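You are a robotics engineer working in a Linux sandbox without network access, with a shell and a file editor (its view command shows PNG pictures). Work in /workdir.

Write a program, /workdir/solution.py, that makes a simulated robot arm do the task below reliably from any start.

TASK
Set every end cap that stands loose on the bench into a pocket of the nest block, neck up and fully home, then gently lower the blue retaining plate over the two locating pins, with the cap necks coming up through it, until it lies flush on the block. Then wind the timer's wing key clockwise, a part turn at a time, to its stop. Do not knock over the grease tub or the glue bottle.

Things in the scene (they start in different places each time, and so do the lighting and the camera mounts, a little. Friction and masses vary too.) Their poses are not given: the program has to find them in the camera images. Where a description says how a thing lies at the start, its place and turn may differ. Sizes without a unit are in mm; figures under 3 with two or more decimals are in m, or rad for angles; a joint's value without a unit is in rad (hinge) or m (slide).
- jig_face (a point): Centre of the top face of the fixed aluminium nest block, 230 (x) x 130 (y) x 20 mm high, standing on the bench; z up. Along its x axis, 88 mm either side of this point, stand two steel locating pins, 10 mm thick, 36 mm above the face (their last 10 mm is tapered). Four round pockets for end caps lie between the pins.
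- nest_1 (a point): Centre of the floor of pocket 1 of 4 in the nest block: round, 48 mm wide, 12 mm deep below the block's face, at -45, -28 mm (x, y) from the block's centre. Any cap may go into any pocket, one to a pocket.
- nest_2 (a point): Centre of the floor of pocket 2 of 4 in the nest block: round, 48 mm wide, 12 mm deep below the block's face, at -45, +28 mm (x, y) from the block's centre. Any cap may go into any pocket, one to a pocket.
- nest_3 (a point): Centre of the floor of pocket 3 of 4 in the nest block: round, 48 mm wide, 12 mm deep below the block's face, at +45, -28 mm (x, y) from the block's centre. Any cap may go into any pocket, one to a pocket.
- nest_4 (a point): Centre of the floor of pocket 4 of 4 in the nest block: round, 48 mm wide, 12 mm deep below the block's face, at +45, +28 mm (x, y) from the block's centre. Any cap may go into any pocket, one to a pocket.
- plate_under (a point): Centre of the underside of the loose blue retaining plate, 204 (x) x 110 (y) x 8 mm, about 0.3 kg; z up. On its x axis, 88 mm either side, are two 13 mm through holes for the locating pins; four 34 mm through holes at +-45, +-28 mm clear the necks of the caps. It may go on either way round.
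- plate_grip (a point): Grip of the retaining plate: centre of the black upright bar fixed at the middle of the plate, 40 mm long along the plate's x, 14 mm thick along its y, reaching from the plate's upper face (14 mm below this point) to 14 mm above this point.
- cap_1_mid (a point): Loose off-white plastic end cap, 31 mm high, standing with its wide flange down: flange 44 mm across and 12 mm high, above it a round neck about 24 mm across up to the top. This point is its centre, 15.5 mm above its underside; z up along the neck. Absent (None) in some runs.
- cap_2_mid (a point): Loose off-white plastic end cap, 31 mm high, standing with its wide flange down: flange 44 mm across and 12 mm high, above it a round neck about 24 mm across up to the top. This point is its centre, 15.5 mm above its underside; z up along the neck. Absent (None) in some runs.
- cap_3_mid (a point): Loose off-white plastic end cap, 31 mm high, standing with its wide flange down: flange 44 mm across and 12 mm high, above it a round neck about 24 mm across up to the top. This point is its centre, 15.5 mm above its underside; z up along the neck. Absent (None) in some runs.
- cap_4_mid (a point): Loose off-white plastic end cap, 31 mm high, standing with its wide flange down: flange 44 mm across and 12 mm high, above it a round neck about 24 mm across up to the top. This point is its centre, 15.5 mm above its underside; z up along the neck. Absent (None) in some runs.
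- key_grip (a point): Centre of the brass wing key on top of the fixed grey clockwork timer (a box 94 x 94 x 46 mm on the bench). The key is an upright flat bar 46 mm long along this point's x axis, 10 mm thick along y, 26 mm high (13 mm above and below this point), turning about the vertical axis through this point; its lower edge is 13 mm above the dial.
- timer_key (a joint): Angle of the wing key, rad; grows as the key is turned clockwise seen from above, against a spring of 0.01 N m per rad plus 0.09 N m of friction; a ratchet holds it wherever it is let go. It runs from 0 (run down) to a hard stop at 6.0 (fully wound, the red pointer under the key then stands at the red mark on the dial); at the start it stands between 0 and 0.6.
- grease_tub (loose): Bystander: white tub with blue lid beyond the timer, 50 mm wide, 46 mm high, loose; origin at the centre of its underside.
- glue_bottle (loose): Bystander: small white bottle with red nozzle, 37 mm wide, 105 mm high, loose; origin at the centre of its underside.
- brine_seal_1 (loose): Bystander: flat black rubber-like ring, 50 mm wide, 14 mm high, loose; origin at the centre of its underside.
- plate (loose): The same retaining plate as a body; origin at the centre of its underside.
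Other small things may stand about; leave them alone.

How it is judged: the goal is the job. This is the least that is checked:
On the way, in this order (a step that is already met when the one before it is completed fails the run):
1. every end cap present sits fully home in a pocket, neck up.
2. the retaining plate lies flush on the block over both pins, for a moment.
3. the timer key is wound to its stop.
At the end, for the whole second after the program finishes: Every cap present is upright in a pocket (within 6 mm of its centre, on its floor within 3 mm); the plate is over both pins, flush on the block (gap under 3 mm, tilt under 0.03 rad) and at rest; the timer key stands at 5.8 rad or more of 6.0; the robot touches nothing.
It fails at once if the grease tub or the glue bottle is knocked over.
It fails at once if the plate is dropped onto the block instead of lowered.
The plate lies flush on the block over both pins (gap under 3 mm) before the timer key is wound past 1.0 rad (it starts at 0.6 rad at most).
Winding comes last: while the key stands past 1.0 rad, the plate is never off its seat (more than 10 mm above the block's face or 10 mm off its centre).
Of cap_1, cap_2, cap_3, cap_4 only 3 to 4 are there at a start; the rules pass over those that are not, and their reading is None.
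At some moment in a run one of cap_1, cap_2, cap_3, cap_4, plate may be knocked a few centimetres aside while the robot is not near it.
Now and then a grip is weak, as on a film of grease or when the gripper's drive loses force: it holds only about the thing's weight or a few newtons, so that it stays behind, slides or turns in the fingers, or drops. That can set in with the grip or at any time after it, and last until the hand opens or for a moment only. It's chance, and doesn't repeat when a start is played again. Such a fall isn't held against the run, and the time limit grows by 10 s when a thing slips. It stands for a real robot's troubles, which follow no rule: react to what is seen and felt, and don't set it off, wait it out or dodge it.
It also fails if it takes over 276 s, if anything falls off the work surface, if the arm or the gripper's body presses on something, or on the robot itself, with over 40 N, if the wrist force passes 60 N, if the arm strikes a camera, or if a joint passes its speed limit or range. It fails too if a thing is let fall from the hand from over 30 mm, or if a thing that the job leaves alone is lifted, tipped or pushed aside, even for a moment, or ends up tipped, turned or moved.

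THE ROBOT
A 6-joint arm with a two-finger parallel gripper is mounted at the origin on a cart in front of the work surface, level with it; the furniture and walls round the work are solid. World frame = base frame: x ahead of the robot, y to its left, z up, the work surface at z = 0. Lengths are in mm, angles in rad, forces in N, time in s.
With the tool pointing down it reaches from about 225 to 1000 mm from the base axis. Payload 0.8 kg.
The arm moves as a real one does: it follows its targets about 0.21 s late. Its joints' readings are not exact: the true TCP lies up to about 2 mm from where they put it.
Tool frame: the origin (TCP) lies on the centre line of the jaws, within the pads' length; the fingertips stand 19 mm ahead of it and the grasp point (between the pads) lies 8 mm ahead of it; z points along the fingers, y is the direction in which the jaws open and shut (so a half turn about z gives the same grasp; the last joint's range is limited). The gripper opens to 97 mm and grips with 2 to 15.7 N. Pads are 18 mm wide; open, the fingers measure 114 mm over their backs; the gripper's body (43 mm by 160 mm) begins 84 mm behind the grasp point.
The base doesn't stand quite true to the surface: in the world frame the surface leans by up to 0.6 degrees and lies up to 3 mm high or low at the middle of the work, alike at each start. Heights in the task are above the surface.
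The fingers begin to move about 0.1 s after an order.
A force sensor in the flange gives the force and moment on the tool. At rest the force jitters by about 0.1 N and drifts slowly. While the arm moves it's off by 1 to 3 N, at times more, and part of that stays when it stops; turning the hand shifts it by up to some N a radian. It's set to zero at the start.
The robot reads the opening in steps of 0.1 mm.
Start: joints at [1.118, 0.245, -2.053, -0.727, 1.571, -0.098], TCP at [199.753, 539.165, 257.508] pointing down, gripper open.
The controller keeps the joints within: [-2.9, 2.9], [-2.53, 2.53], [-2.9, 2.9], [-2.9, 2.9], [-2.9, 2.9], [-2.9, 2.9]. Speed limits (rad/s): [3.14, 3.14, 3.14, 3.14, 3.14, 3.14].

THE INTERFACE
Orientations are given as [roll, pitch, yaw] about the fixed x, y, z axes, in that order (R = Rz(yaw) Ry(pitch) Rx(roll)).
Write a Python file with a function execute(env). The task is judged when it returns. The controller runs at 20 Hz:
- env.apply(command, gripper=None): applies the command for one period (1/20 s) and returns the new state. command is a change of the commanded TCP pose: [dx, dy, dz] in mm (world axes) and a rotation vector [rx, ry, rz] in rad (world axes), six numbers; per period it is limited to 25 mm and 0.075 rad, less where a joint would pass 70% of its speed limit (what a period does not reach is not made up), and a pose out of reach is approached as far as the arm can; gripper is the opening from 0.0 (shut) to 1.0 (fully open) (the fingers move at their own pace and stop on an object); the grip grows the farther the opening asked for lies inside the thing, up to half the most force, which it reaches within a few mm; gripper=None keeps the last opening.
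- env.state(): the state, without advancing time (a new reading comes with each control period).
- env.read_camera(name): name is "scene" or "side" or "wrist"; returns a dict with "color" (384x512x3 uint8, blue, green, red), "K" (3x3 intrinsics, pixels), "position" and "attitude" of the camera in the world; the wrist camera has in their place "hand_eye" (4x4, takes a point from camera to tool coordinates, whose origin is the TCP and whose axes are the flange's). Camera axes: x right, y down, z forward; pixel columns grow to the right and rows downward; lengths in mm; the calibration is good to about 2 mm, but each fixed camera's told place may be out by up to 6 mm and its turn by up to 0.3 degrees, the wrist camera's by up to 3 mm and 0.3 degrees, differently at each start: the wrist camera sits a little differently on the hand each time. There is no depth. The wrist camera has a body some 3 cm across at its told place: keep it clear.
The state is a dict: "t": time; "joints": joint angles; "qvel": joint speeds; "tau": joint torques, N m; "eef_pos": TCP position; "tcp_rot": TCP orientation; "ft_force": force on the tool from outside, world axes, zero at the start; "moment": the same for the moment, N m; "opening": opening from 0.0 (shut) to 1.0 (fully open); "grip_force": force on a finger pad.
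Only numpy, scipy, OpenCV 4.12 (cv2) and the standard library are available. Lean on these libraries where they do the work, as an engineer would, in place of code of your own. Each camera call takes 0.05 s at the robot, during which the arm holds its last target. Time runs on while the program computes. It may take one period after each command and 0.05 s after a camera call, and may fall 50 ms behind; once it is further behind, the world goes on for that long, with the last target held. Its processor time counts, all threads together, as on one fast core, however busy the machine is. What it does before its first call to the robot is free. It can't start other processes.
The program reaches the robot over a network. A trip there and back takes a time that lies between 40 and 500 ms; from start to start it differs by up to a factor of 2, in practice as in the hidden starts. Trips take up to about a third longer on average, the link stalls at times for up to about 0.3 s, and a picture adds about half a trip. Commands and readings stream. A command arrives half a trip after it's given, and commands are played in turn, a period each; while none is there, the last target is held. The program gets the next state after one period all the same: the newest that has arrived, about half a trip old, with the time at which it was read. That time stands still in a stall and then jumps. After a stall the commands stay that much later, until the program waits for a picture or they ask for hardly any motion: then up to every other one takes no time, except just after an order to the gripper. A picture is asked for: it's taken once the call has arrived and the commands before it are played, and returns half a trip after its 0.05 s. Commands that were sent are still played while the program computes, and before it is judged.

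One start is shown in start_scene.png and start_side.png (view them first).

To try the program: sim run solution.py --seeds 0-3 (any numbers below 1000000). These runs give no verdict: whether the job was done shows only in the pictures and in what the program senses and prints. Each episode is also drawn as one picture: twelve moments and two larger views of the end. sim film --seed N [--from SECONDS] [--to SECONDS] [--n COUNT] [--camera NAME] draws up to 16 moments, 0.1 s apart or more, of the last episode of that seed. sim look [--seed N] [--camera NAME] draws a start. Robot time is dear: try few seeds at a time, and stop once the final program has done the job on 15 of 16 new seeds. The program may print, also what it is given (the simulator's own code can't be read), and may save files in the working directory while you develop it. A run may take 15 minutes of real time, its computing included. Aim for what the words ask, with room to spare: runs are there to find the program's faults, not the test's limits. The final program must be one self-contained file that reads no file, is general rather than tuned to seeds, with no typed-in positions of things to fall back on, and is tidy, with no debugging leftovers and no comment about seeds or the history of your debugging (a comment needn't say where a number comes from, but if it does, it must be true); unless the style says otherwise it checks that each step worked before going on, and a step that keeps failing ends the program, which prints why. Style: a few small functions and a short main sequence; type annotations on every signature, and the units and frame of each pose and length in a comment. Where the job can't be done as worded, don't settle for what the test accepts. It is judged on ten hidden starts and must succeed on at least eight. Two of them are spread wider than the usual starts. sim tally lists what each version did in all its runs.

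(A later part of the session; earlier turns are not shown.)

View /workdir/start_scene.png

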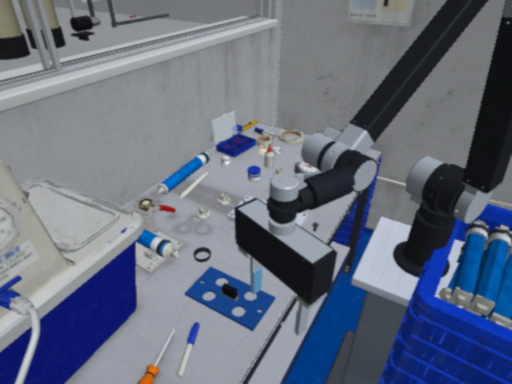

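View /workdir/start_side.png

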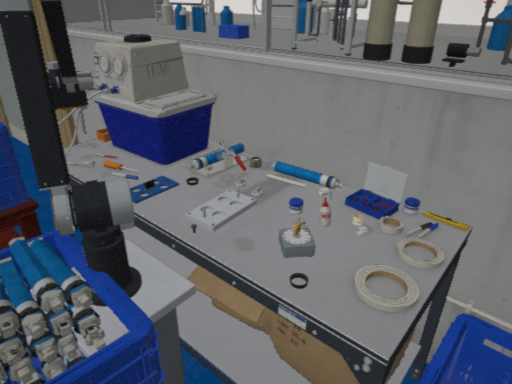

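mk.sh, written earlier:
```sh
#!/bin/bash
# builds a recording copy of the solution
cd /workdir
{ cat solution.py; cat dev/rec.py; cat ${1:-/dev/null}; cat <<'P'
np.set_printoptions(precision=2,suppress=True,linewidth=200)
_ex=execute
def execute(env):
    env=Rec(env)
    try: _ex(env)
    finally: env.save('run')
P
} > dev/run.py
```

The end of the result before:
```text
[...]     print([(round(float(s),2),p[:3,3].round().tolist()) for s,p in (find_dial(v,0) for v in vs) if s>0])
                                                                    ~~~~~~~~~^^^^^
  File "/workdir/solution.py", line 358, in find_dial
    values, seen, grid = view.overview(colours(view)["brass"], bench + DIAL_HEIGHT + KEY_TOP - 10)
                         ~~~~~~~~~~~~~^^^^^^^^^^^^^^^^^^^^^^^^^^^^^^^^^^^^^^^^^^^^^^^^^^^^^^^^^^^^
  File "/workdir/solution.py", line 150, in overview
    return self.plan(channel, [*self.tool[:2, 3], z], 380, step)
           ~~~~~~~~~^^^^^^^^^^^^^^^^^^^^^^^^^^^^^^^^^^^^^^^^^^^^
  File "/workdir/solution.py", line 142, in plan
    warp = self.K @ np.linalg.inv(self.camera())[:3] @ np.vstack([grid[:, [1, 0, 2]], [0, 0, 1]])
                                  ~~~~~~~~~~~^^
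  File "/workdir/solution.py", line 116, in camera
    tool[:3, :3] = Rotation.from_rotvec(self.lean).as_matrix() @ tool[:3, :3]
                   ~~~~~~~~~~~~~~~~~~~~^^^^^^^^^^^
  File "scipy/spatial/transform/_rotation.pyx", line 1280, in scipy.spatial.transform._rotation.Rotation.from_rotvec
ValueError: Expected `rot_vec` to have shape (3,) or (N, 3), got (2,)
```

```bash
cd /workdir; J=$(grep -l "def func(name,new,end)" /tmp/bash_jobs.*/*/* 2>/dev/null | head); echo $J; ls /tmp/bash_jobs.*/ | tail -3; ls /tmp/bash_jobs.*/$(ls /tmp/bash_jobs.*/ | tail -1); grep -n "min(hand\[2\], SAFE_Z)" solution.py
```

```text

0ddcd6d38e37
pid
stderr
stdout
waiter
236:        self.travel(hand, min(hand[2], SAFE_Z))
```

```bash
cd /workdir; cat > dev/ed.py <<'E'
s=open('/workdir/solution.py').read()
def rep(a,b):
    global s
    if s.count(a)!=1: print('!!! MISMATCH',s.count(a),a); return
    s=s.replace(a,b)
def every(a,b):
    global s
    s=s.replace(a,b)
def func(name,new,end):
    global s
    i=s.index('def '+name+'('); j=s.index(end,i+5)
    s=s[:i]+new+s[j:]
def save(): open('/workdir/solution.py','w').write(s)
E
PYTHONPATH=dev python3 - <<'E'
from ed import *
rep("circle(21.9, (0, 0, 9), 40), circle(12.1, (0, 0, 31), 16), circle(8.5, (0, 0, 31), 24, -1)","circle(22, (0, 0, 8), 40), circle(12.15, (0, 0, 31), 24), circle(8.65, (0, 0, 31), 24, -1)")
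rep("""    lean: Array  # rad, world rotation vector from the tool's read attitude to its true one
""","""    lean: Array  # rad, turn from the tool's read attitude to its true one, about the radial and tangential axes
""")
rep("""        tool[:3, :3] = Rotation.from_rotvec(self.lean).as_matrix() @ tool[:3, :3]
""","""        x, y = tool[:2, 3] / np.hypot(*tool[:2, 3])
        tool[:3, :3] = cv2.Rodrigues(np.array([[x, -y], [y, x], [0, 0]]) @ self.lean)[0] @ tool[:3, :3]
""")
rep("self.lean = np.zeros(3)","self.lean = np.zeros(2)")
func('lower','''def lower(self, z: float) -> float:
        """Creep down to world height z, stopping if something resists or the grip is lost; returns the mm left."""
        force, gap = self.state["ft_force"][2], self.gap()
        for _ in range(int((self.hand[2] - z) / CREEP) + 12):
            self.step(np.r_[self.hand[:2], max(self.hand[2] - CREEP, z), self.hand[3:]])
            if self.state["ft_force"][2] - force > 6.0 or self.gap() < gap - 4:
                self.step(np.r_[self.hand[:2], self.state["eef_pos"][2], self.hand[3:]])
                break
        return self.state["eef_pos"][2] - z

    def look(self, wait: float = 0.9, still: float = 0.003) -> View:
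        """Come to rest, touching nothing, and take a wrist picture once no joint is faster than `still` rad/s."""
        self.hold(wait)
        for _ in range(4):
            shot, self.state = self.env.read_camera("wrist"), self.env.state()
            if np.abs(self.state["qvel"]).max() < still:
                break
        self.hand = self.measured(self.hand[3])
        tool = upright(self.state["eef_pos"])
        tool[:3, :3] = Rotation.from_euler("xyz", self.state["tcp_rot"]).as_matrix()
        return View(shot["color"].astype(np.float32), shot["K"], tool, self.gap(), self.hand_eye, self.lean)

    ''','def look_at')
rep("TRIES = 5\n","CREEP = 0.45  # mm a period, when feeling for contact\nTRIES = 5\n")
rep("views.append(arm.look())","views.append(arm.look(0.5, 0.01))")
func('fit_cap','''def fit_cap(view: View, guess: Array, freedom: Sequence[float]) -> tuple[float, Array]:
    return fit_edges(view, view.grey + 8 * np.clip(view.cream, -3, 20), CAP_EDGES, guess, freedom)


''','def fit_plate')
every("view.image.mean(axis=2)","view.grey"); every("view.image[:230].mean()","view.grey[:230].mean()")
rep('''    def camera(self) -> Array:
''','''    @cached_property
    def grey(self) -> Array:
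        return self.image.mean(axis=2)

    @cached_property
    def cream(self) -> Array:
        """How much yellower than the bench each pixel is, in grey levels."""
        blue, green, red = cv2.split(self.image + 1)
        ratio = ((red + green) / (2 * blue))[:230]
        return (red + green) / 2 - blue * np.median(ratio[np.abs(ratio - 1) < 0.2])

    @cached_property
    def camera(self) -> Array:
        """Pose of the camera."""
''')
every('.camera()','.camera')
rep("    def clear(self)","    @cached_property\n    def clear(self)")
every('.clear()','.clear')
rep("from itertools","from functools import cached_property\nfrom itertools")
func('find_caps','''def find_caps(view: View, bench: float) -> list[tuple[float, Array]]:
    """Caps with their necks up: cream disks that have a cap's edges. `bench` is its world height."""
    tint = cv2.GaussianBlur(view.cream / (view.grey + 5), (0, 0), 1)
    values, seen, grid = view.overview(np.clip(tint, 0, 0.1), bench + 14)
    guesses = [upright(grid @ [*cell, 1] - [0, 0, 14]) for cell in peaks(spots(values, seen, 10, (13, 17)), 0.02, 17)]
    fits = [fit_cap(view, guess, (8, 8, 4, 0.05, 0.05, 0)) for guess in guesses]
    return [fit for fit in fits if fit[0] > 0.58]


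''','def find_plate')
func('bolt_pixel','''def bolt_pixels(view: View, yaw: float) -> Array:
    """Pixels of the four bolts of the block, whose heading is about `yaw`; NaN for one not plainly seen."""
    score, block = find_block(view)
    pixels = np.full((4, 2), np.nan)
    for index, bolt in enumerate(transform(upright(block[:3, 3], nearest_turn(heading(block), yaw)), BOLTS)):
        for _ in range(3):
            values, seen, grid = view.plan(view.grey, bolt, 7.0, 0.25)
            dark = np.clip(0.8 - values / np.percentile(values, 75), 1e-9, 0.3)
            bolt = grid @ [*ndimage.center_of_mass(dark), 1]
        if score > 0.6 and seen.all() and 30 < (dark > 0.1).sum() * 0.25 ** 2 < 100:
            pixels[index] = view.project(bolt)
    return pixels


def calibrate(arm: Arm, rough: Array) -> Array:
    """Correct the camera's mounting and the tool's lean from several views of the block; returns its pose."""
    yaw = nearest_turn(heading(rough), 0.0)
    views = [arm.look_at(rough[:3, 3], yaw + turn * np.pi / 2, height, 35)
             for turn, height in ((1, 360), (1, 260), (0, 340), (-1, 360), (-1, 260))]
    sighted = np.array([bolt_pixels(view, yaw) for view in views])
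    spread = np.r_[1.5, 1.5, 1.5, [0.0025] * 3, 20, 20, 2, 0.008, 0.008, 0.1, 0.004, 0.004]  # as split in `model`

    def model(change: Array) -> tuple[Array, Array, Array]:
        mount, place, lean = np.split(change * spread, [6, 12])
        return shifted(views[0].hand_eye, mount), lean, shifted(upright(rough[:3, 3], yaw), place)

    def misses(change: Array) -> Array:
        hand_eye, lean, block = model(change)
        pixels = [replace(view, hand_eye=hand_eye, lean=lean).project(transform(block, BOLTS)) for view in views]
        return (pixels - sighted)[np.isfinite(sighted)]

    change = least_squares(lambda u: np.r_[misses(u) / 0.2, u], np.zeros(len(spread))).x
    if len(misses(change)) < 24 or misses(change).std() > 0.6:
        raise Failure("the views of the block do not agree")
    arm.hand_eye, arm.lean, block = model(change)
    print("DBG calib", len(misses(change)) // 2, misses(change).std().round(3), (change * spread)[:3], (change * spread)[[3,4,5,12,13]]*1000, block[:3, 3])
    return block


''','# ------')
func('grip','''def grip(arm: Arm, part: Part, pose: Array, yaw: float) -> bool:
    """Come down on a thing, following its slope if it does not lie level, and close on it."""
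    slope = np.arcsin(pose[:2, 2] @ [np.cos(yaw), np.sin(yaw)])
    arm.step(arm.hand, part.width + 18)
    arm.travel([*transform(pose, np.array([0, 0, part.tip_height + FINGERTIP])), yaw, slope * (abs(slope) > 0.06)])
    arm.hold(0.25)
    arm.jaws(0.0)
    print("DBG grip", part.name, arm.state["t"], round(arm.gap(), 1), round(arm.state["grip_force"], 1))
    return holding(arm, part)


''','def release')
rep("(4, 1, 3, 0, 0.05, 0)","(1, 1, 3, 0, 0.05, 0)")
rep("if left < 4.5:","if left < 7 or not holding(arm, part):")
rep("FINGERTIP + 20\n","FINGERTIP + 25\n")
func('loose_caps','''def loose_caps(views: Sequence[View], bench: float, known: Sequence[Array]) -> list[Array]:
    """Poses of the caps in some views, each once and highest last, leaving out the `known` ones."""
    caps = list(known)
    for _, pose in sorted((fit for view in views for fit in find_caps(view, bench)), key=lambda fit: -fit[0]):
        if all(offset_from(pose, cap)[0] > 30 for cap in caps):
            caps.append(pose)
    return sorted(caps[len(known):], key=lambda cap: cap[2, 3])


def is_home(view: View, seat: Array) -> bool:
    score, pose = fit_cap(view, seat, (3, 3, 2, 0.03, 0.03, 0))
    aside, height, tilt = offset_from(pose, seat)
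    print("DBG pocket", round(score, 2), np.round([aside, height, tilt], 2))
    return score > 0.6 and aside < 4 and height < 5 and tilt < 0.12


''','def roomy_yaw')
func('move_cap','''def move_cap(arm: Arm, cap: Array, others: Sequence[Array], seat: Array, block: Array, tall: Array) -> bool:
    """Look closely at a cap seen earlier, which may have moved since, and set it into a pocket."""
    bench = block[2, 3] - BLOCK_HEIGHT
    for _ in range(3):
        view = arm.look_at([*cap[:2, 3], bench], 0.0, 285)
        moves = [(offset_from(pose, cap)[0], pose) for pose in loose_caps([view], bench, others)]
        if not moves:
            return False
        moved, cap = min(moves, key=lambda move: move[0])
        print("DBG cap", round(moved, 1), cap[:3, 3], cap[:2, 2])
        if moved < 20:
            break
    on_bench = cap[2, 3] < bench + 6
    low = np.vstack([transform(block, rectangle(230, 130, 0, 0)[:, :3] if on_bench else PINS)[:, :2],
                     points_of(view, "blue", bench + 46), *(circle(16, other[:3, 3], 12)[:, :2] for other in others)])
    yaw = roomy_yaw(cap, low, tall)
    passes_tall = cdist(np.linspace(cap[:2, 3], seat[:2, 3], 30), tall).min() < 75
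    return transfer(arm, CAP, cap, (yaw, yaw), seat, bench + (120 if passes_tall else 68))


def load_caps(arm: Arm, views: list[View], block: Array, dial: Array) -> None:
    bench = block[2, 3] - BLOCK_HEIGHT
    tall = np.vstack([circle(40, dial[:3, 3], 12)[:, :2], *(points_of(view, "red", bench + 85) for view in views)])
    seats = [shifted(block, [*pocket, 0, 0, 0]) for pocket in POCKETS]
    caps, filled = loose_caps(views, bench, []), set()
    print("DBG caps", [c[:3, 3] for c in caps])
    for _ in range(TRIES):
        while caps and len(filled) < 4:
            cap = caps.pop()
            pocket = min(set(range(4)) - filled, key=lambda index: offset_from(cap, seats[index])[0])
            if not move_cap(arm, cap, caps + [seats[index] for index in filled], seats[pocket], block, tall):
                break
            filled.add(pocket)
        view = arm.look_at(block[:3, 3], heading(block), 300, 10)
        filled = {index for index in range(4) if is_home(view, seats[index])}
        caps = loose_caps([view, *survey(arm)], bench, [seats[index] for index in filled]) if len(filled) < 4 else []
        if not caps and len(filled) >= 3:
            print(f"{len(filled)} caps are home")
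            return
    raise Failure(f"only {len(filled)} caps are home")


''','def fit_retainer')
rep("KEY_STOP = 6.0","PINS = np.array([(88.0, 0, 0), (-88, 0, 0)])  # mm, block frame\nKEY_STOP = 6.0")
rep("circle(6.5, (x, 0, 8), 10, -1, 8) for x in (-88, 88)","circle(6.5, (x, y, 8), 10, -1, 8) for x, y, _ in PINS")
rep(" or arm.hand[0]:",":")
rep("""dial[2, 3] + 17 + FINGERTIP, yaw, 0], min(arm.hand[2], SAFE_Z))
""","""dial[2, 3] + 18 + FINGERTIP, yaw, 0])
        arm.hold(0.25)
""")
rep("self.travel(hand, min(hand[2], SAFE_Z))","self.travel(hand)")
rep("arm.look_at(dial[:3, 3], yaw, 240)","arm.look_at(dial[:3, 3], yaw, 245)")
save()
r=open('dev/rec.py').read()
r=r.replace("        s.pending=s.env.read_camera(n); return s.pending","        c=s.env.read_camera(n); s.shots.append((c,s.env.state())); return c")
open('dev/rec.py','w').write(r)
E
python3 dev/t5.py
cat > dev/hyst.py <<'E'
def execute(env):
    arm=Arm(env); arm.travel([460,0,330,0,0]); b=find_block(arm.look())[1]; y=nearest_turn(heading(b),0)
    arm.look_at(b[:3,3],y,330,35); h=arm.hand.copy()
    for d in ([0,40,0,0,0],[0,-40,0,0,0],[40,0,0,0,0],[-40,0,0,0,0],[0,0,40,0,0],[0,0,-40,0,0],[0,0,0,.3,0],[0,0,0,-.3,0],[0,3,0,0,0],[0,-3,0,0,0],[0,6,0,0,0],[0,-6,0,0,0]):
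        arm.glide(h+d); arm.hold(.3); arm.glide(h); v=arm.look()
        px=bolt_pixels(v,y); ray=np.c_[px,np.ones(4)]@np.linalg.inv(v.K).T@v.camera[:3,:3].T
        P=v.camera[:3,3]+ray*((20-v.camera[2,3])/ray[:,2])[:,None]; e=P[0]+P[1]-P[2]-P[3]
        print(d,P.mean(0),round(1000*np.arctan2(e[1],e[0]),1),round(np.linalg.norm(e)/2,2),arm.state['tcp_rot']*1000,np.abs(arm.state['qvel']).max().round(4))
E
dev/mk.sh dev/hyst.py; sim run dev/run.py --seeds 0
```

```text
[(0.96, [444.0, -349.0, 44.0])]
   [array([ 547.23, -284.81,  -25.77]), array([ 616.88, -260.63,   -3.57]), array([617.26,  69.86,  -0.67]), array([659.44, -26.95,   0.25])] 0.9930555555555556
[]
   [array([ 627.09, -140.81,   -0.84]), array([551.42, 110.09,  -0.72]), array([599.63, 209.55,  -0.13])] 1.0
[(0.98, [406.0, -291.0, 44.0]), (0.9, [405.0, -290.0, 45.0])]
   [array([684.74, 101.15,  -7.08]), array([634.48, 158.74,  -3.96]), array([ 624.95, -202.63,   -2.1 ]), array([ 707.75, -106.21,   -0.99])] 0.993006993006993
[(0.92, [341.0, -288.0, 45.0]), (0.92, [342.0, -288.0, 46.0]), (0.92, [342.0, -288.0, 45.0])]
   [array([ 662.56, -130.55,   -3.37]), array([665.12, -35.26,  -3.16]), array([654.43,  98.45,  -0.69])] 0.9513888888888888
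[(0.83, [347.0, -293.0, 43.0]), (0.94, [346.0, -294.0, 42.0]), (0.92, [345.0, -294.0, 40.0])]
   [array([ 683.59, -165.71,   -4.79]), array([688.86,   5.39,  -2.44]), array([692.06, -79.85,  -2.34]), array([656.5 ,  84.81,  -1.25])] 0.9858156028368794
[(0.96, [503.0, -283.0, 44.0]), (1.0, [505.0, -284.0, 44.0]), (1.0, [505.0, -284.0, 43.0])]
   [array([ 594.31, -350.56,  -11.92]), array([ 661.29, -112.44,   -0.78]), array([634.52,  26.7 ,   1.14]), array([649.43, 101.54,   3.48])] 0.9791666666666666
[(0.88, [424.0, -325.0, 45.0]), (1.0, [424.0, -325.0, 46.0]), (0.98, [424.0, -324.0, 44.0])]
   [array([ 671.26, -240.02,   -1.53]), array([536.38, 117.58,  -0.04]), array([679.28, -28.28,   0.91]), array([620.3 ,  49.43,   2.23])] 0.9538461538461539
seed 0: ran (34.68 s)
  peaks (forces smoothed over 0.04 s; joint_speed as a share of its limit): {'wrist_N': 0.83, 'joint_speed': 0.28}
  printed:
    [0, 40, 0, 0, 0] [nan nan nan] nan nan [-3141.56    -0.09  -296.56] 0.0016
    [0, -40, 0, 0, 0] [nan nan nan] nan nan [-3141.58    -0.01  -296.52] 0.0009
    [40, 0, 0, 0, 0] [nan nan nan] nan nan [-3141.56    -0.17  -296.52] 0.001
    [-40, 0, 0, 0, 0] [nan nan nan] nan nan [-3141.56    -0.18  -296.24] 0.0013
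    [0, 0, 40, 0, 0] [nan nan nan] nan nan [-3141.55    -0.19  -296.67] 0.0011
    [0, 0, -40, 0, 0] [nan nan nan] nan nan [3141.59    0.06 -295.96] 0.0009
    [0, 0, 0, 0.3, 0] [nan nan nan] nan nan [-3141.54    -0.24  -296.18] 0.0013
    [0, 0, 0, -0.3, 0] [nan nan nan] nan nan [-3141.54    -0.23  -297.68] 0.0007
    [0, 3, 0, 0, 0] [nan nan nan] nan nan [-3141.54    -0.23  -295.95] 0.0012
    [0, -3, 0, 0, 0] [nan nan nan] nan nan [-3141.55    -0.23  -296.18] 0.0007
    [0, 6, 0, 0, 0] [nan nan nan] nan nan [-3141.55    -0.23  -296.67] 0.001
    [0, -6, 0, 0, 0] [nan nan nan] nan nan [-3141.54    -0.23  -296.24] 0.0011
    saved /workdir/dev/rec/009_run_729.pkl
seed 0 drawn, picture: /workdir/pics/film_19_0.png
1 run
```

```bash
cd /workdir; cat > dev/t10.py <<'E'
import sys; sys.path[:0]=['dev','.']
from t6 import *
shots,log=pickle.load(open(glob.glob('dev/rec/009*')[0],'rb'))
for c,s in shots[2:]:
    v=mk(c,s); px=bolt_pixels(v,-.3); ray=np.c_[px,np.ones(4)]@np.linalg.inv(v.K).T@v.camera[:3,:3].T
    P=v.camera[:3,3]+ray*((20-v.camera[2,3])/ray[:,2])[:,None]
    print(round(s['t'],1),P[:,:2].ravel(),np.abs(s['qvel']).max().round(4))
cv2.imwrite('pics/a.png',(v.image*(.5+.5*v.clear[...,None])).astype(np.uint8))
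T=[];F=[]
V=[[mk(c,s) for c,s in pickle.load(open(f,'rb'))[0]][:5] for f in sorted(glob.glob('dev/rec/*cal*'))]
V+=[[mk(c,s) for n,c,s in pickle.load(open(f,'rb'))] for f in sorted(glob.glob('dev/sw*.pkl'))]
V+=[[mk(c,s) for c,s in pickle.load(open(f,'rb'))[0]][1:6] for f in sorted(glob.glob('dev/rec/00[3-8]*'))]
for vs in V:
  for v in vs:
    tint = cv2.GaussianBlur(v.cream / (v.grey + 5), (0, 0), 1)
    values, seen, grid = v.overview(np.clip(tint, 0, 0.1), 14)
    for cell in peaks(spots(values, seen, 10, (13, 17)), 0.02, 17):
        sc,p=fit_cap(v,upright(grid @ [*cell, 1] - [0, 0, 14]),(8, 8, 4, 0.05, 0.05, 0))
        if sc>.42:
            t=ndimage.map_coordinates(tint,v.project(transform(p,CAP_EDGES[:,:3]*[.85,.85,1])).T[::-1],order=1,mode='nearest')
            T.append((sc,*p[:3,3],np.arccos(p[2,2]),*np.percentile(t,[20,50,90])*100))
T=np.array(sorted(T)); print(len(T)); print(T[:60]); print(T[60:].min(0),T[60:].max(0))
E
python3 dev/t10.py
```

```text
5.8 [ 586.35    2.26  553.83 -102.83     nan     nan  385.84   63.59] 0.0013
8.3 [ 586.39    2.18  553.89 -102.83     nan     nan  385.78   63.57] 0.0016
10.7 [ 586.44    2.31  553.97 -102.82     nan     nan  385.79   63.6 ] 0.0009
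13.3 [ 586.47    2.23  553.9  -102.86     nan     nan  385.82   63.58] 0.001
15.7 [ 586.48    2.28  553.98 -102.87     nan     nan  385.83   63.66] 0.0013
18.2 [ 586.35    2.26  553.85 -102.86     nan     nan  385.79   63.6 ] 0.0011
20.7 [ 586.48    2.31  554.04 -102.91     nan     nan  385.85   63.68] 0.0009
23.0 [ 586.44    2.26  553.96 -102.86     nan     nan  385.86   63.65] 0.0013
25.3 [ 586.45    2.29  553.95 -102.9      nan     nan  385.79   63.58] 0.0007
27.4 [ 586.43    2.24  553.98 -102.83     nan     nan  385.78   63.68] 0.0012
29.3 [ 586.42    2.29  553.95 -102.85     nan     nan  385.86   63.65] 0.0007
31.3 [ 586.47    2.28  553.98 -102.8      nan     nan  385.88   63.57] 0.001
33.3 [ 586.45    2.28  553.92 -102.84     nan     nan  385.86   63.63] 0.0011
156
[[   0.42  519.83 -300.5   -23.01    0.08    6.69   62.03   91.36]
 [   0.42  704.16 -357.99  -12.43    0.19    5.54   17.97   29.84]
 [   0.43  671.9  -295.4     7.5     0.08    8.71   31.43   73.76]
 [   0.43  703.   -361.96  -16.85    0.26    6.81   17.13   29.14]
 [   0.44  532.27 -459.47   -7.47    0.14    6.86   59.69   91.86]
 [   0.45  568.16 -340.41   17.75    0.11    5.31   57.8    93.92]
 [   0.45  547.94 -362.18  -13.14    0.05    4.75   64.31   97.98]
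 [   0.45  595.43 -346.96   -2.18    0.13    2.78   50.96   92.09]
 [   0.47  703.37 -355.07   -2.96    0.17    5.52   17.61   30.86]
 [   0.48  394.68 -552.89   -2.38    0.27    7.3     7.92   19.47]
 [   0.48  550.64 -361.55  -10.01    0.06    4.77   65.31   98.11]
 [   0.48  568.27 -341.37    2.58    0.12    6.1    50.39   93.13]
 [   0.48  675.6  -334.37  -14.08    0.11    5.3    51.09   73.53]
 [   0.49  547.33 -283.65   -0.95    0.07    9.03   40.19   88.75]
 [   0.49  585.48 -328.59  -14.42    0.08    8.2    59.     93.8 ]
 [   0.5   541.64 -324.85  -14.77    0.1     6.83   63.4    93.93]
 [   0.5   551.39 -431.23   14.56    0.11   11.86   38.02   92.21]
 [   0.5   664.78 -312.68  -28.29    0.1     5.84   33.91   49.24]
 [   0.51  665.32 -313.28  -31.77    0.1     5.9    34.05   48.99]
 [   0.52  543.24 -324.62  -13.19    0.08    6.95   64.06   92.19]
 [   0.55  642.95 -317.26    3.73    0.08    6.47   39.46   98.05]
 [   0.56  601.65 -314.16  -26.17    0.28    8.29   21.77   90.56]
 [   0.57  519.24 -301.32  -26.6     0.15    6.78   61.18   91.5 ]
 [   0.59  665.93 -311.34  -35.69    0.13    5.25   37.98   65.52]
 [   0.61  547.23 -284.81  -25.77    0.17    6.4    36.78   90.04]
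 [   0.66  594.31 -350.56  -11.92    0.13    8.33   67.01   95.19]
 [   0.8   620.96   49.71    1.27    0.01    3.26    6.73    6.96]
 [   0.81  633.56   27.96   -0.53    0.01    5.45    6.5     6.77]
 [   0.82  657.34   82.      1.55    0.03    5.71    5.98    6.37]
 [   0.83  678.49  -27.62    1.69    0.02    5.76    7.06    7.66]
 [   0.83  659.   -109.68   -0.23    0.01    7.32    7.56    8.16]
 [   0.83  677.91  -29.39    2.18    0.03    4.69    7.38    7.96]
 [   0.84  678.78  -29.6     1.49    0.02    6.09    7.22    7.85]
 [   0.84  686.82  103.35   -5.03    0.03    5.37    5.92    6.56]
 [   0.85  537.61  118.      2.31    0.01    6.01    7.43    7.9 ]
 [   0.85  552.42  110.66   -0.29    0.01    5.32    6.05    6.53]
 [   0.85  627.77 -140.58   -1.54    0.02    5.14    6.37    7.29]
 [   0.85  632.19   28.54    2.63    0.02    6.26    6.45    7.52]
 [   0.85  651.12  101.15   -0.23    0.02    6.95    7.21    8.14]
 [   0.85  654.78   84.03   -1.04    0.02    5.64    6.03    6.28]
 [   0.85  670.48 -238.62    2.86    0.02    5.4     6.14    6.63]
 [   0.85  679.02  -27.36    1.16    0.02    4.27    7.5     7.87]
 [   0.86  615.9  -260.04   -1.23    0.01    6.82    7.44    7.91]
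 [   0.86  648.75  102.55    0.52    0.02    7.4     7.79    8.81]
 [   0.86  653.2    99.71   -0.31    0.02    6.93    7.31    8.42]
 [   0.86  655.09   98.68   -2.78    0.03    4.15    5.83    6.13]
 [   0.86  655.7    85.78    1.26    0.01    5.33    5.58    5.77]
 [   0.86  658.93 -109.87   -0.17    0.02    6.71    7.2     7.72]
 [   0.86  662.5   -40.33   -0.7     0.02    6.69    7.06    7.89]
 [   0.86  663.7   -36.34   -0.29    0.02    4.12    6.37    6.99]
 [   0.86  665.69  -34.19   -0.48    0.04    4.5     6.78    7.31]
 [   0.86  636.55  158.8    -3.29    0.03    6.32    6.79    7.52]
 [   0.87  661.76 -132.91    1.11    0.03    3.8     6.77    7.71]
 [   0.88  553.06  110.2    -0.49    0.01    5.66    6.08    7.19]
 [   0.88  587.27  -74.32   -3.52    0.01    6.08    6.47    7.11]
 [   0.88  598.97  209.17   -0.32    0.02    4.74    5.35    6.08]
 [   0.88  599.19  209.86   -0.02    0.01    4.3     5.92    6.34]
 [   0.88  599.28  208.97   -0.39    0.02    4.51    5.23    6.15]
 [   0.88  619.79   47.4     2.26    0.03    4.77    6.86    7.18]
 [   0.88  626.59 -140.94   -2.4     0.02    5.28    5.73    6.64]]
[   0.88  536.38 -260.63   -7.68    0.      2.22    4.83    5.63] [  0.99 710.58 209.83   3.48   0.03   7.43   8.16   8.76]
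```

```bash
cd /workdir; PYTHONPATH=dev python3 - <<'E'
from ed import *
func('fit_cap','''def fit_cap(view: View, guess: Array, freedom: Sequence[float]) -> tuple[float, Array]:
    """As `fit_edges`, but scoring nothing unless the top of the neck has a cap's colour."""
    score, pose = fit_edges(view, view.grey + 8 * np.clip(view.cream, -3, 20), CAP_EDGES, guess, freedom)
    ring = view.project(transform(pose, circle(10.4, (0, 0, 31), 24)[:, :3]))
    tint = ndimage.map_coordinates(view.cream / (view.grey + 5), ring.T[::-1], order=1)
    return score * (np.median(tint) > 0.025 and np.percentile(tint, 80) < 0.15), pose


''','def fit_plate')
rep("fit[0] > 0.58","fit[0] > 0.62")
rep("""def move_cap(arm: Arm, cap: Array, others: Sequence[Array], seat: Array, block: Array, tall: Array) -> bool:
    \"\"\"Look closely at a cap seen earlier, which may have moved since, and set it into a pocket.\"\"\"
    bench = block[2, 3] - BLOCK_HEIGHT
    for _ in range(3):
        view = arm.look_at([*cap[:2, 3], bench], 0.0, 285)
        moves = [(offset_from(pose, cap)[0], pose) for pose in loose_caps([view], bench, others)]
        if not moves:
            return False
        moved, cap = min(moves, key=lambda move: move[0])
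        print("DBG cap", round(moved, 1), cap[:3, 3], cap[:2, 2])
        if moved < 20:
            break
    on_bench""","""def revisit_cap(arm: Arm, cap: Array, others: Sequence[Array], bench: float) -> tuple[Array, View] | None:
    \"\"\"The pose of a cap seen earlier, which may have moved since, and the view from right above it.\"\"\"
    for _ in range(3):
        view = arm.look_at([*cap[:2, 3], bench], 0.0, 285)
        moves = [(offset_from(pose, cap)[0], pose) for pose in loose_caps([view], bench, others)]
        if not moves:
            break
        moved, cap = min(moves, key=lambda move: move[0])
        print("DBG cap", round(moved, 1), cap[:3, 3], cap[:2, 2])
        if moved < 20:
            return cap, view
    return None


def move_cap(arm: Arm, cap: Array, view: View, others: Sequence[Array], seat: Array, block: Array, tall: Array) -> bool:
    \"\"\"Set a cap into a pocket, keeping clear of what stands round it in the view and of the `tall` points.\"\"\"
    bench = block[2, 3] - BLOCK_HEIGHT
    on_bench""")
func('load_caps','''def load_caps(arm: Arm, views: list[View], block: Array, dial: Array) -> None:
    bench = block[2, 3] - BLOCK_HEIGHT
    tall = np.vstack([circle(40, dial[:3, 3], 12)[:, :2], *(points_of(view, "red", bench + 85) for view in views)])
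    seats = [shifted(block, [*pocket, 0, 0, 0]) for pocket in POCKETS]
    caps, filled = loose_caps(views, bench, []), set()
    total = min(len(caps), 4)
    print("DBG caps", [c[:3, 3] for c in caps])
    for _ in range(TRIES):
        while caps and len(filled) < 4:
            others = caps[:-1] + [seats[index] for index in filled]
            sighting = revisit_cap(arm, caps.pop(), others, bench)
            if sighting is None:  # it moved during the survey and may have been counted twice
                total -= 1
                continue
            pocket = min(set(range(4)) - filled, key=lambda index: offset_from(sighting[0], seats[index])[0])
            if not move_cap(arm, *sighting, others, seats[pocket], block, tall):
                break
            filled.add(pocket)
        view = arm.look_at(block[:3, 3], heading(block), 300, 10)
        filled = {index for index in range(4) if is_home(view, seats[index])}
        caps = loose_caps([view, *survey(arm)], bench, [seats[index] for index in filled]) if len(filled) < 4 else []
        if not caps and len(filled) >= max(total, 3):
            print(f"{len(filled)} caps are home")
            return
    raise Failure(f"only {len(filled)} caps are home, the rest are not found neck up or will not go in")


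''','def fit_retainer')
save()
E
python3 dev/t5.py | grep array; dev/mk.sh; sim run dev/run.py --seeds 6-9
```

```text
   [array([ 616.88, -260.63,   -3.57]), array([617.26,  69.86,  -0.67]), array([659.44, -26.95,   0.25])] 0.9930555555555556
   [array([ 627.09, -140.81,   -0.84]), array([551.42, 110.09,  -0.72]), array([599.63, 209.55,  -0.13])] 1.0
   [array([684.74, 101.15,  -7.08]), array([634.48, 158.74,  -3.96]), array([ 624.95, -202.63,   -2.1 ]), array([ 707.75, -106.21,   -0.99])] 0.993006993006993
   [array([ 662.56, -130.55,   -3.37]), array([665.12, -35.26,  -3.16]), array([654.43,  98.45,  -0.69])] 0.9513888888888888
   [array([ 683.59, -165.71,   -4.79]), array([688.86,   5.39,  -2.44]), array([692.06, -79.85,  -2.34]), array([656.5 ,  84.81,  -1.25])] 0.9858156028368794
   [array([ 661.29, -112.44,   -0.78]), array([634.52,  26.7 ,   1.14]), array([649.43, 101.54,   3.48])] 0.9791666666666666
   [array([ 671.26, -240.02,   -1.53]), array([536.38, 117.58,  -0.04]), array([679.28, -28.28,   0.91]), array([620.3 ,  49.43,   2.23])] 0.9538461538461539
seed 6: ran (134.35 s, 2.95 s of it while the program computed)
  peaks (forces smoothed over 0.04 s; joint_speed as a share of its limit): {'wrist_N': 14.66, 'joint_speed': 0.5}
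  printed:
    DBG calib 19 0.063 [-0.51  0.16  0.13] [1.73 1.09 0.31 1.15 3.16] [ 472.06 -103.32   20.14]
    DBG caps [array([ 661.21, -130.16,   -2.98]), array([664.66, -32.93,  -2.79]), array([653.35,  97.71,  -2.53])]
    DBG cap 0.4 [653.45  98.03  -0.24] [-0.02 -0.01]
    DBG grip cap 29.5 24.3 7.9
    DBG hand cap 33.3083 0.87 24.3 7.9 [0.3  0.25 1.92] [-0.01 -0.  ]
    DBG lower 36.5083 1.44 [ 0.99 -3.76  8.23] 24.302236951118473
    DBG cap 61.0 [678.54  26.5   -1.17] [-0.02 -0.02]
    DBG cap 0.8 [678.1   25.78   0.43] [-0.02 -0.01]
    DBG grip cap 44.7417 24.4 7.9
    DBG hand cap 48.6083 0.89 24.4 7.8 [0.5  0.29 1.13] [-0.01 -0.  ]
    DBG lower 51.8083 1.34 [ 1.14 -3.36  7.81] 24.42881110190555
    DBG cap 0.4 [ 660.94 -130.52   -1.28] [-0.01 -0.  ]
    DBG grip cap 58.4 24.3 8.2
    DBG hand cap 62.3167 0.89 24.3 8.1 [0.26 0.36 1.83] [-0.01 -0.  ]
    DBG lower 65.5667 1.17 [ 0.69 -3.95  9.31] 24.302236951118473
    DBG pocket 0.9 [ 1.27 -1.85  0.03]
    DBG pocket 0.89 [ 1.26 -1.76  0.02]
    DBG pocket 0.85 [ 0.66 -1.57  0.04]
    DBG pocket 0.0 [ 3.43 10.31  0.11]
    3 caps are home
    DBG plate 0.97 [563.79 231.37   0.77] [-0.01  0.  ] [346.94 -20.89   0.01]
    DBG grip plate 84.925 14.0 7.8
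    DBG hand plate 89.6667 0.83 14.0 7.8 [0.07 0.13 0.26] [-0.01 -0.01]
    DBG lower 95.7167 0.84 [ 1.18 -3.54  4.38] 14.049730737365369
    DBG plate 0.83 [ 472.41 -103.64   18.31] [-0.01 -0.  ] [ 0.47 -1.84  0.  ]
    the plate lies flush
    DBG key [ 341.75 -288.09   44.3 ] [ 0.08 -0.16] 367 17
    DBG angle 101.6917 0.006231054733145669
    DBG key [ 341.73 -288.1    44.31] [-0.22 -0.24] 367 16
    DBG angle 111.9833 2.195089825629494
    DBG key [ 341.72 -288.11   44.34] [-0.21 -0.08] 369 16
    DBG angle 122.4833 4.380449730660345
    DBG key [ 341.73 -288.1    44.32] [-0.08 -0.17] 371 17
    DBG angle 132.675 5.997118369791
    the timer is wound
    saved /workdir/dev/rec/011_run_694.pkl
seed 7: ran (143.69 s, 2.64 s of it while the program computed)
  peaks (forces smoothed over 0.04 s; joint_speed as a share of its limit): {'wrist_N': 16.44, 'joint_speed': 0.47}
  printed:
    DBG calib 19 0.068 [ 1.3   0.27 -0.3 ] [ 2.49 -0.32 -0.21  2.24  2.33] [487.33 -55.67  19.32]
    DBG caps [array([ 671.48, -240.  ,   -0.4 ]), array([679.85, -29.18,   2.29]), array([621.12,  48.76,   2.36]), array([536.5 , 118.82,   2.55])]
    DBG cap 53.2 [489.2   94.51   0.33] [0.01 0.  ]
    DBG cap 0.1 [489.33  94.44   0.45] [-0. -0.]
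    DBG grip cap 32.5417 24.2 7.8
    DBG hand cap 35.8333 0.87 24.2 7.9 [ 0.05  0.27 -1.06] [-0.01  0.  ]
    DBG lower 39.0833 1.27 [-1.86 -2.86  8.67] 24.1756628003314
    DBG cap 0.2 [620.99  48.58   1.48] [-0.01 -0.  ]
    DBG grip cap 45.8833 24.3 7.9
    DBG hand cap 49.1833 0.83 24.3 7.8 [ 0.1   0.31 -1.54] [-0.01 -0.  ]
    DBG lower 52.3833 1.55 [-2.68 -3.14  7.95] 24.302236951118473
    DBG cap 1.2 [679.22 -28.15   1.74] [-0. -0.]
    DBG grip cap 59.2333 24.0 7.9
    DBG hand cap 62.8167 0.87 24.0 7.8 [ 0.22  0.36 -1.59] [-0.01 -0.  ]
    DBG lower 66.075 1.42 [-2.59 -3.08  7.7 ] 24.04908864954432
    DBG cap 0.5 [ 671.49 -239.46    0.03] [-0.01 -0.01]
    DBG grip cap 73.2167 24.3 7.9
    DBG hand cap 78.1667 0.83 24.3 7.8 [ 0.59  0.39 -0.94] [-0.02  0.  ]
    DBG lower 81.375 1.28 [-1.2  -0.59  8.52] 24.302236951118473
    DBG pocket 0.84 [0.93 0.17 0.02]
    DBG pocket 0.86 [ 0.99 -0.2   0.02]
    DBG pocket 0.88 [0.65 0.97 0.02]
    DBG pocket 0.9 [0.51 1.   0.02]
    4 caps are home
    DBG plate 0.96 [387.3 442.9  -0.6] [-0. -0.] [508.43 -21.77   0.  ]
    DBG grip plate 91.575 14.0 7.8
    DBG hand plate 97.725 0.89 14.0 7.8 [0.02 0.25 0.38] [-0.01 -0.01]
    DBG lower 103.725 0.97 [-2.38 -3.66  4.14] 14.049730737365369
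    DBG plate 0.87 [487.74 -56.08  17.9 ] [-0.   -0.01] [ 0.57 -1.42  0.  ]
    the plate lies flush
    DBG key [ 424.73 -325.35   43.53] [-0.21 -0.19] 384 18
    DBG angle 109.7917 0.14807929796254804
    DBG key [ 424.65 -325.27   43.44] [-0.3 -0.3] 378 18
    DBG angle 120.4333 2.3301139730513016
    DBG key [ 424.66 -325.25   43.57] [-0.29 -0.09] 386 17
    DBG angle 131.0 4.515183441012967
    DBG key [ 424.66 -325.25   43.57] [-0.05 -0.15] 381 17
    DBG angle 141.9917 5.993054713168874
    the timer is wound
    saved /workdir/dev/rec/012_run_386.pkl
seed 8: stopped at 93.91 s: the force at the wrist passed 60 N (93.91 s, 2.61 s of it while the program computed)
  peaks (forces smoothed over 0.04 s; joint_speed as a share of its limit): {'wrist_N': 61.1, 'joint_speed': 0.57}
  printed:
    DBG calib 19 0.043 [ 1.58 -0.44 -0.41] [ 0.95 -2.09 -0.69  2.19  3.16] [451.29  37.63  19.49]
    DBG caps [array([635.73, -10.05,   2.2 ]), array([ 583.75, -130.18,    4.03]), array([ 621.46, -197.87,    4.19])]
    DBG cap 2.7 [ 623.66 -199.41    0.87] [-0.01 -0.01]
    DBG grip cap 30.975 23.7 7.9
    DBG hand cap 35.0083 0.85 23.7 7.8 [ 0.48  0.28 -1.86] [-0.01 -0.  ]
    DBG lower 38.2667 1.4 [-4.41  6.85  8.21] 23.6693661971831
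    DBG cap 1.5 [ 584.89 -131.13    1.01] [-0.01 -0.  ]
    DBG grip cap 45.0667 24.0 7.9
    DBG hand cap 48.95 0.87 24.0 7.8 [ 0.39  0.22 -1.63] [-0.01 -0.  ]
    DBG lower 52.0917 1.66 [-4.55  6.87 10.85] 24.04908864954432
    DBG cap 0.7 [636.07  -9.42   2.09] [-0.   -0.01]
    DBG grip cap 59.125 23.8 7.9
    DBG hand cap 62.6417 0.88 23.8 7.8 [ 0.5   0.64 -1.96] [-0.01  0.  ]
    DBG lower 65.8333 1.58 [-4.38  6.82  8.59] 23.795940347970173
    DBG pocket 0.83 [0.63 0.37 0.02]
    DBG pocket 0.85 [0.67 0.53 0.01]
    DBG pocket 0.9 [ 0.26 -0.08  0.02]
    DBG pocket 0.0 [ 4.51 12.94  0.03]
    3 caps are home
    DBG plate 0.9 [564.61 338.48  -0.51] [-0.01 -0.01] [321.35 -21.9    0.01]
    DBG grip plate 85.6583 14.0 7.8
    DBG hand plate 90.3417 0.74 14.0 7.9 [ 11.44   0.61 -16.2 ] [-0.38  0.01]
    saved /workdir/dev/rec/010_run_373.pkl
seed 9: ran (155.59 s, 4.2 s of it while the program computed)
  peaks (forces smoothed over 0.04 s; joint_speed as a share of its limit): {'wrist_N': 16.33, 'joint_speed': 0.51}
  printed:
    DBG calib 20 0.048 [-0.67 -0.27 -0.18] [-3.04 -0.86 -0.15  1.32  3.1 ] [486.58  -9.02  19.82]
    DBG caps [array([ 609.06, -158.28,   -0.19]), array([654.83,  80.71,  -0.15]), array([714.84, -23.69,   0.46])]
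    DBG cap 1.2 [713.67 -23.28   0.29] [-0.01 -0.  ]
    DBG grip cap 29.7 24.2 7.8
    DBG hand cap 33.4583 0.87 24.2 7.9 [0.13 0.39 0.26] [-0. -0.]
    DBG lower 36.7083 1.28 [-5.15 -2.17  7.14] 24.1756628003314
    DBG cap 1.7 [653.34  79.78   0.81] [-0.01 -0.01]
    DBG grip cap 43.4333 24.4 4.8
    DBG hand cap 46.7583 0.0 0.5 0.0 [0.6  1.95 6.72] [ 0.06 -0.  ]
    DBG pocket 0.0 [1.59 7.75 0.03]
    DBG pocket 0.85 [ 1.46 -1.46  0.02]
    DBG pocket 0.0 [2.98 9.53 0.15]
    DBG pocket 0.0 [2.41 6.51 0.05]
    DBG cap 0.4 [651.36  79.11   1.17] [-0.01 -0.  ]
    DBG grip cap 65.7 23.7 7.9
    DBG hand cap 69.0167 0.85 23.7 7.8 [ 0.1   0.43 -0.64] [-0.  0.]
    DBG lower 72.3167 1.14 [-4.63 -2.5   6.23] 23.6693661971831
    DBG cap 0.8 [ 609.45 -157.88   -0.72] [-0.01 -0.  ]
    DBG grip cap 79.225 23.9 7.9
    DBG hand cap 82.8917 0.87 23.9 7.8 [0.22 0.35 0.34] [-0. -0.]
    DBG lower 86.0417 1.46 [-5.82 -1.21  8.62] 23.92251449875725
    DBG pocket 0.83 [ 1.37 -2.03  0.02]
    DBG pocket 0.91 [ 1.5  -2.    0.02]
    DBG pocket 0.92 [ 0.38 -0.57  0.01]
    DBG pocket 0.0 [ 3.5  10.29  0.15]
    3 caps are home
    DBG plate 1.0 [410.75 390.13  -0.39] [ 0.   -0.01] [406.24 -21.32   0.01]
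    DBG grip plate 105.5083 14.0 7.8
    DBG hand plate 110.6417 0.95 14.0 7.8 [-0.12  0.36  0.59] [ 0.   -0.01]
    DBG lower 116.5917 0.93 [-4.59 -2.37  3.51] 14.049730737365369
    DBG plate 0.91 [486.93  -9.66  18.35] [-0.01 -0.01] [ 0.73 -1.47  0.  ]
    the plate lies flush
    DBG key [ 423.48 -310.96   43.63] [ 0.73 -0.38] 303 16
    DBG angle 122.475 0.003226410781157707
    DBG key [ 423.49 -310.87   43.62] [-0.15 -0.53] 296 16
    DBG angle 133.125 2.1883313968695415
    DBG key [ 423.49 -310.87   43.54] [-0.03 -0.4 ] 307 16
    DBG angle 143.45 4.370310343353986
    DBG key [ 423.47 -310.87   43.62] [ 0.65 -0.21] 311 17
    DBG angle 153.8583 5.9962529063583005
    the timer is wound
    saved /workdir/dev/rec/013_run_896.pkl
seed 6 drawn, picture: /workdir/pics/film_23_6.png
seed 7 drawn, picture: /workdir/pics/film_23_7.png
seed 8 drawn, picture: /workdir/pics/film_23_8.png
seed 9 drawn, picture: /workdir/pics/film_23_9.png
4 run
```

```bash
cd /workdir; python3 dev/sheet.py 10 80 95; sim film --seed 8 --from 85 --to 93.9 --n 16 --camera side; cat > dev/lg.py <<'E'
import sys; sys.path.insert(0,'dev')
from lib import *
np.set_printoptions(precision=2,suppress=True,linewidth=200)
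shots,log=pickle.load(open(glob.glob(f'dev/rec/{int(sys.argv[1]):03d}*')[0],'rb'))
for c,g,s in log[::int(sys.argv[4])]:
    if float(sys.argv[2])<s['t']<float(sys.argv[3]): print(round(s['t'],2),s['eef_pos'],s['tcp_rot'][1:],round(s['opening']*97,1),round(s['grip_force'],1),s['ft_force'],s['moment'])
E
python3 dev/lg.py 10 85 94 3
```

View /workdir/pics/a.png

```text
picture: /workdir/pics/part_0_8.png
85.12 [563.75 337.98  31.54] [ 0.   -1.22] 32.0 1.8 [0.45 9.39 4.54] [-0.15  0.43  0.02]
85.27 [563.73 337.95  30.96] [ 0.   -1.22] 22.8 0.0 [ 3.77 10.52 -0.14] [-0.    0.   -0.01]
85.42 [563.75 337.96  30.72] [ 0.   -1.22] 14.0 7.8 [ 3.42 10.41  0.43] [-0.01 -0.02 -0.01]
85.57 [563.76 337.96  30.72] [ 0.   -1.22] 14.0 7.8 [ 3.28 10.4   0.47] [ 0.01 -0.05 -0.01]
85.7 [563.75 337.96  30.72] [ 0.   -1.22] 14.0 7.8 [ 3.25 10.49  0.62] [-0.   -0.05  0.01]
85.86 [563.75 337.96  30.72] [ 0.   -1.22] 14.0 7.8 [ 3.39 10.54  0.68] [-0.01 -0.03 -0.  ]
86.02 [563.76 337.96  30.72] [ 0.   -1.22] 14.0 7.8 [ 3.37 10.66  0.51] [-0.01 -0.04  0.  ]
86.16 [563.   337.59  30.74] [-0.   -1.22] 14.2 7.9 [ 3.34 11.25 -0.71] [ 0.11 -0.25  0.  ]
86.32 [562.73 337.46  35.36] [-0.   -1.22] 14.0 7.8 [ 3.06  9.64 -4.42] [-0.01 -0.02  0.01]
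86.47 [562.6  337.4   46.68] [-0.   -1.22] 15.7 8.3 [  4.11  10.3  -10.08] [-0.04  0.12 -0.02]
86.61 [562.26 337.26  68.77] [-0.   -1.22] 20.4 7.3 [ 0.82 10.   -9.01] [-0.15  0.38 -0.01]
86.76 [560.54 336.36  97.73] [-0.   -1.22] 22.8 7.0 [ 0.73 11.51 -6.62] [-0.18  0.44  0.  ]
86.92 [561.94 337.02 127.5 ] [-0.   -1.22] 21.4 6.6 [ 1.83 10.83 -2.42] [-0.02  0.17 -0.01]
87.07 [563.91 338.04 142.5 ] [ 0.   -1.22] 14.2 7.9 [ 3.93 11.79 -2.27] [ 0.21 -0.18 -0.08]
87.21 [563.52 336.17 147.19] [ 0.   -1.19] 14.0 7.7 [ 3.75 12.22 -2.45] [ 0.14 -0.05  0.  ]
87.37 [558.   322.7  147.42] [-0.   -1.13] 14.0 7.7 [ 2.96 10.87 -4.69] [0.07 0.02 0.  ]
87.52 [550.8  302.75 147.55] [-0.   -1.03] 14.0 7.7 [ 2.9  12.68 -2.37] [ 0.05 -0.01 -0.01]
87.67 [541.64 277.12 147.62] [-0.   -0.92] 14.0 7.7 [ 1.57 10.2  -3.56] [0.03 0.01 0.  ]
87.82 [530.95 247.33 147.65] [-0.   -0.78] 14.0 7.7 [ 0.87 11.2  -3.31] [ 0.02  0.02 -0.04]
87.97 [519.26 214.9  147.68] [-0.   -0.63] 14.0 7.7 [-0.12 10.17 -3.52] [ 0.02  0.03 -0.05]
88.12 [507.09 181.37 147.71] [-0.   -0.48] 14.0 7.7 [-0.61  8.23 -1.83] [ 0.    0.02 -0.06]
88.26 [495.65 150.11 147.71] [-0.   -0.34] 14.0 7.7 [-1.52  8.14 -4.19] [-0.01 -0.   -0.05]
88.42 [483.53 117.24 147.7 ] [-0.   -0.19] 14.0 7.7 [-1.68  6.63 -4.41] [-0.04  0.01 -0.07]
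88.57 [473.28  89.7  147.7 ] [-0.   -0.06] 14.0 7.7 [-0.7   6.28 -3.74] [-0.03  0.01 -0.09]
88.72 [464.83  67.21 147.69] [-0.    0.04] 14.0 7.7 [-0.98  6.01 -4.47] [-0.05  0.01 -0.09]
88.87 [458.75  51.28 147.68] [-0.    0.11] 14.0 7.7 [-2.4   5.29 -4.96] [-0.04  0.03 -0.07]
89.01 [455.84  43.38 147.49] [-0.    0.15] 14.0 7.7 [-1.83  5.73 -3.17] [-0.02  0.03 -0.08]
89.17 [454.89  39.87 144.35] [-0.01  0.16] 14.0 7.7 [-1.89  6.13 -2.56] [-0.01  0.01 -0.09]
89.31 [453.72  38.7  130.47] [-0.01  0.16] 14.0 7.7 [ 0.42  5.84 -0.86] [ 0.11 -0.49 -0.07]
89.47 [454.75  38.16 119.16] [-0.01  0.16] 14.0 7.7 [-0.31  5.47 -3.01] [ 0.08 -0.4  -0.08]
89.62 [452.76  38.01 114.37] [-0.    0.16] 13.9 7.8 [1.31 6.57 0.26] [ 0.2  -0.69 -0.13]
89.76 [453.07  37.9  113.77] [-0.01  0.16] 13.9 7.9 [2.09 7.04 1.09] [ 0.28 -0.88 -0.16]
89.92 [453.17  37.83 113.54] [-0.01  0.16] 14.0 7.9 [2.97 7.06 1.56] [ 0.32 -0.99 -0.15]
90.06 [453.19  37.83 113.5 ] [-0.01  0.16] 14.0 7.9 [2.9  7.29 1.6 ] [ 0.34 -0.98 -0.17]
90.5 [453.2   37.83 113.49] [-0.01  0.16] 14.0 7.9 [2.95 7.3  1.65] [ 0.32 -0.98 -0.18]
90.65 [453.21  37.83 113.49] [-0.01  0.16] 14.0 7.9 [2.82 7.5  1.62] [ 0.33 -0.97 -0.17]
90.8 [450.58  37.95 115.68] [0.   0.16] 13.9 7.8 [3.77 7.29 0.68] [ 0.28 -1.13 -0.13]
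90.95 [445.18  38.08 124.59] [0.02 0.16] 13.9 7.8 [-1.43  5.26 -3.96] [ 0.04 -0.28 -0.06]
91.1 [446.63  38.   136.18] [0.01 0.16] 13.9 7.8 [-1.37  5.87 -4.01] [-0.01  0.01 -0.05]
91.25 [450.93  39.52 141.55] [0.01 0.13] 13.9 7.8 [-2.16  4.55 -3.79] [-0.07  0.05 -0.06]
91.39 [455.41  49.1  144.03] [0.   0.09] 13.9 7.8 [-2.09  5.87 -4.08] [-0.05  0.05 -0.08]
91.55 [463.27  67.58 147.05] [-0. -0.] 13.9 7.8 [-2.57  5.57 -1.94] [-0.03  0.04 -0.05]
91.7 [472.4   91.21 147.25] [-0.   -0.11] 13.9 7.8 [-2.72  6.07 -2.9 ] [-0.02  0.04 -0.06]
91.84 [482.65 117.7  147.33] [-0.   -0.24] 13.9 7.8 [-1.87  7.24 -2.44] [-0.01  0.04 -0.08]
91.99 [494.64 148.76 147.44] [-0.   -0.38] 13.9 7.8 [-2.22  7.89 -4.55] [ 0.    0.05 -0.07]
92.14 [507.19 181.47 147.56] [-0.   -0.53] 13.9 7.8 [-1.83  9.03 -1.93] [ 0.03  0.05 -0.05]
92.3 [520.38 216.24 147.67] [-0.   -0.69] 13.9 7.8 [-1.13  9.98 -3.24] [ 0.04  0.03 -0.05]
92.44 [531.59 246.09 147.75] [ 0.   -0.83] 13.9 7.8 [ 0.47  9.28 -3.2 ] [ 0.04  0.02 -0.04]
92.59 [542.3  274.85 147.82] [ 0.   -0.96] 13.9 7.8 [ 2.08 12.27 -1.9 ] [ 0.05  0.01 -0.03]
92.75 [551.72 300.36 147.87] [ 0.   -1.08] 13.9 7.8 [ 2.83 10.98 -4.05] [ 0.07  0.03 -0.02]
92.9 [558.21 318.14 147.88] [ 0.   -1.16] 13.9 7.8 [ 3.12 10.57 -2.76] [ 0.08  0.   -0.02]
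93.05 [561.97 328.58 147.85] [ 0.  -1.2] 13.9 7.8 [ 3.52 10.59 -2.  ] [ 0.06 -0.01 -0.01]
93.19 [562.78 333.49 144.72] [ 0.   -1.22] 13.9 7.8 [ 3.84 10.96 -2.55] [ 0.04 -0.02 -0.02]
93.35 [563.3  336.54 133.84] [ 0.01 -1.22] 13.9 7.8 [ 2.1  10.93 -2.68] [ 0.05  0.02 -0.  ]
93.5 [565.7  339.03 118.73] [ 0.01 -1.22] 13.9 7.9 [ 3.54 11.45 -0.94] [ 0.09 -0.    0.04]
93.63 [565.52 339.37 100.87] [ 0.01 -1.22] 14.4 8.5 [ 1.21 10.74 -0.43] [0.01 0.11 0.02]
93.8 [563.63 339.47  79.74] [ 0.01 -1.22] 15.6 18.8 [-10.82   3.49  35.83] [-1.64  3.18  0.09]
```

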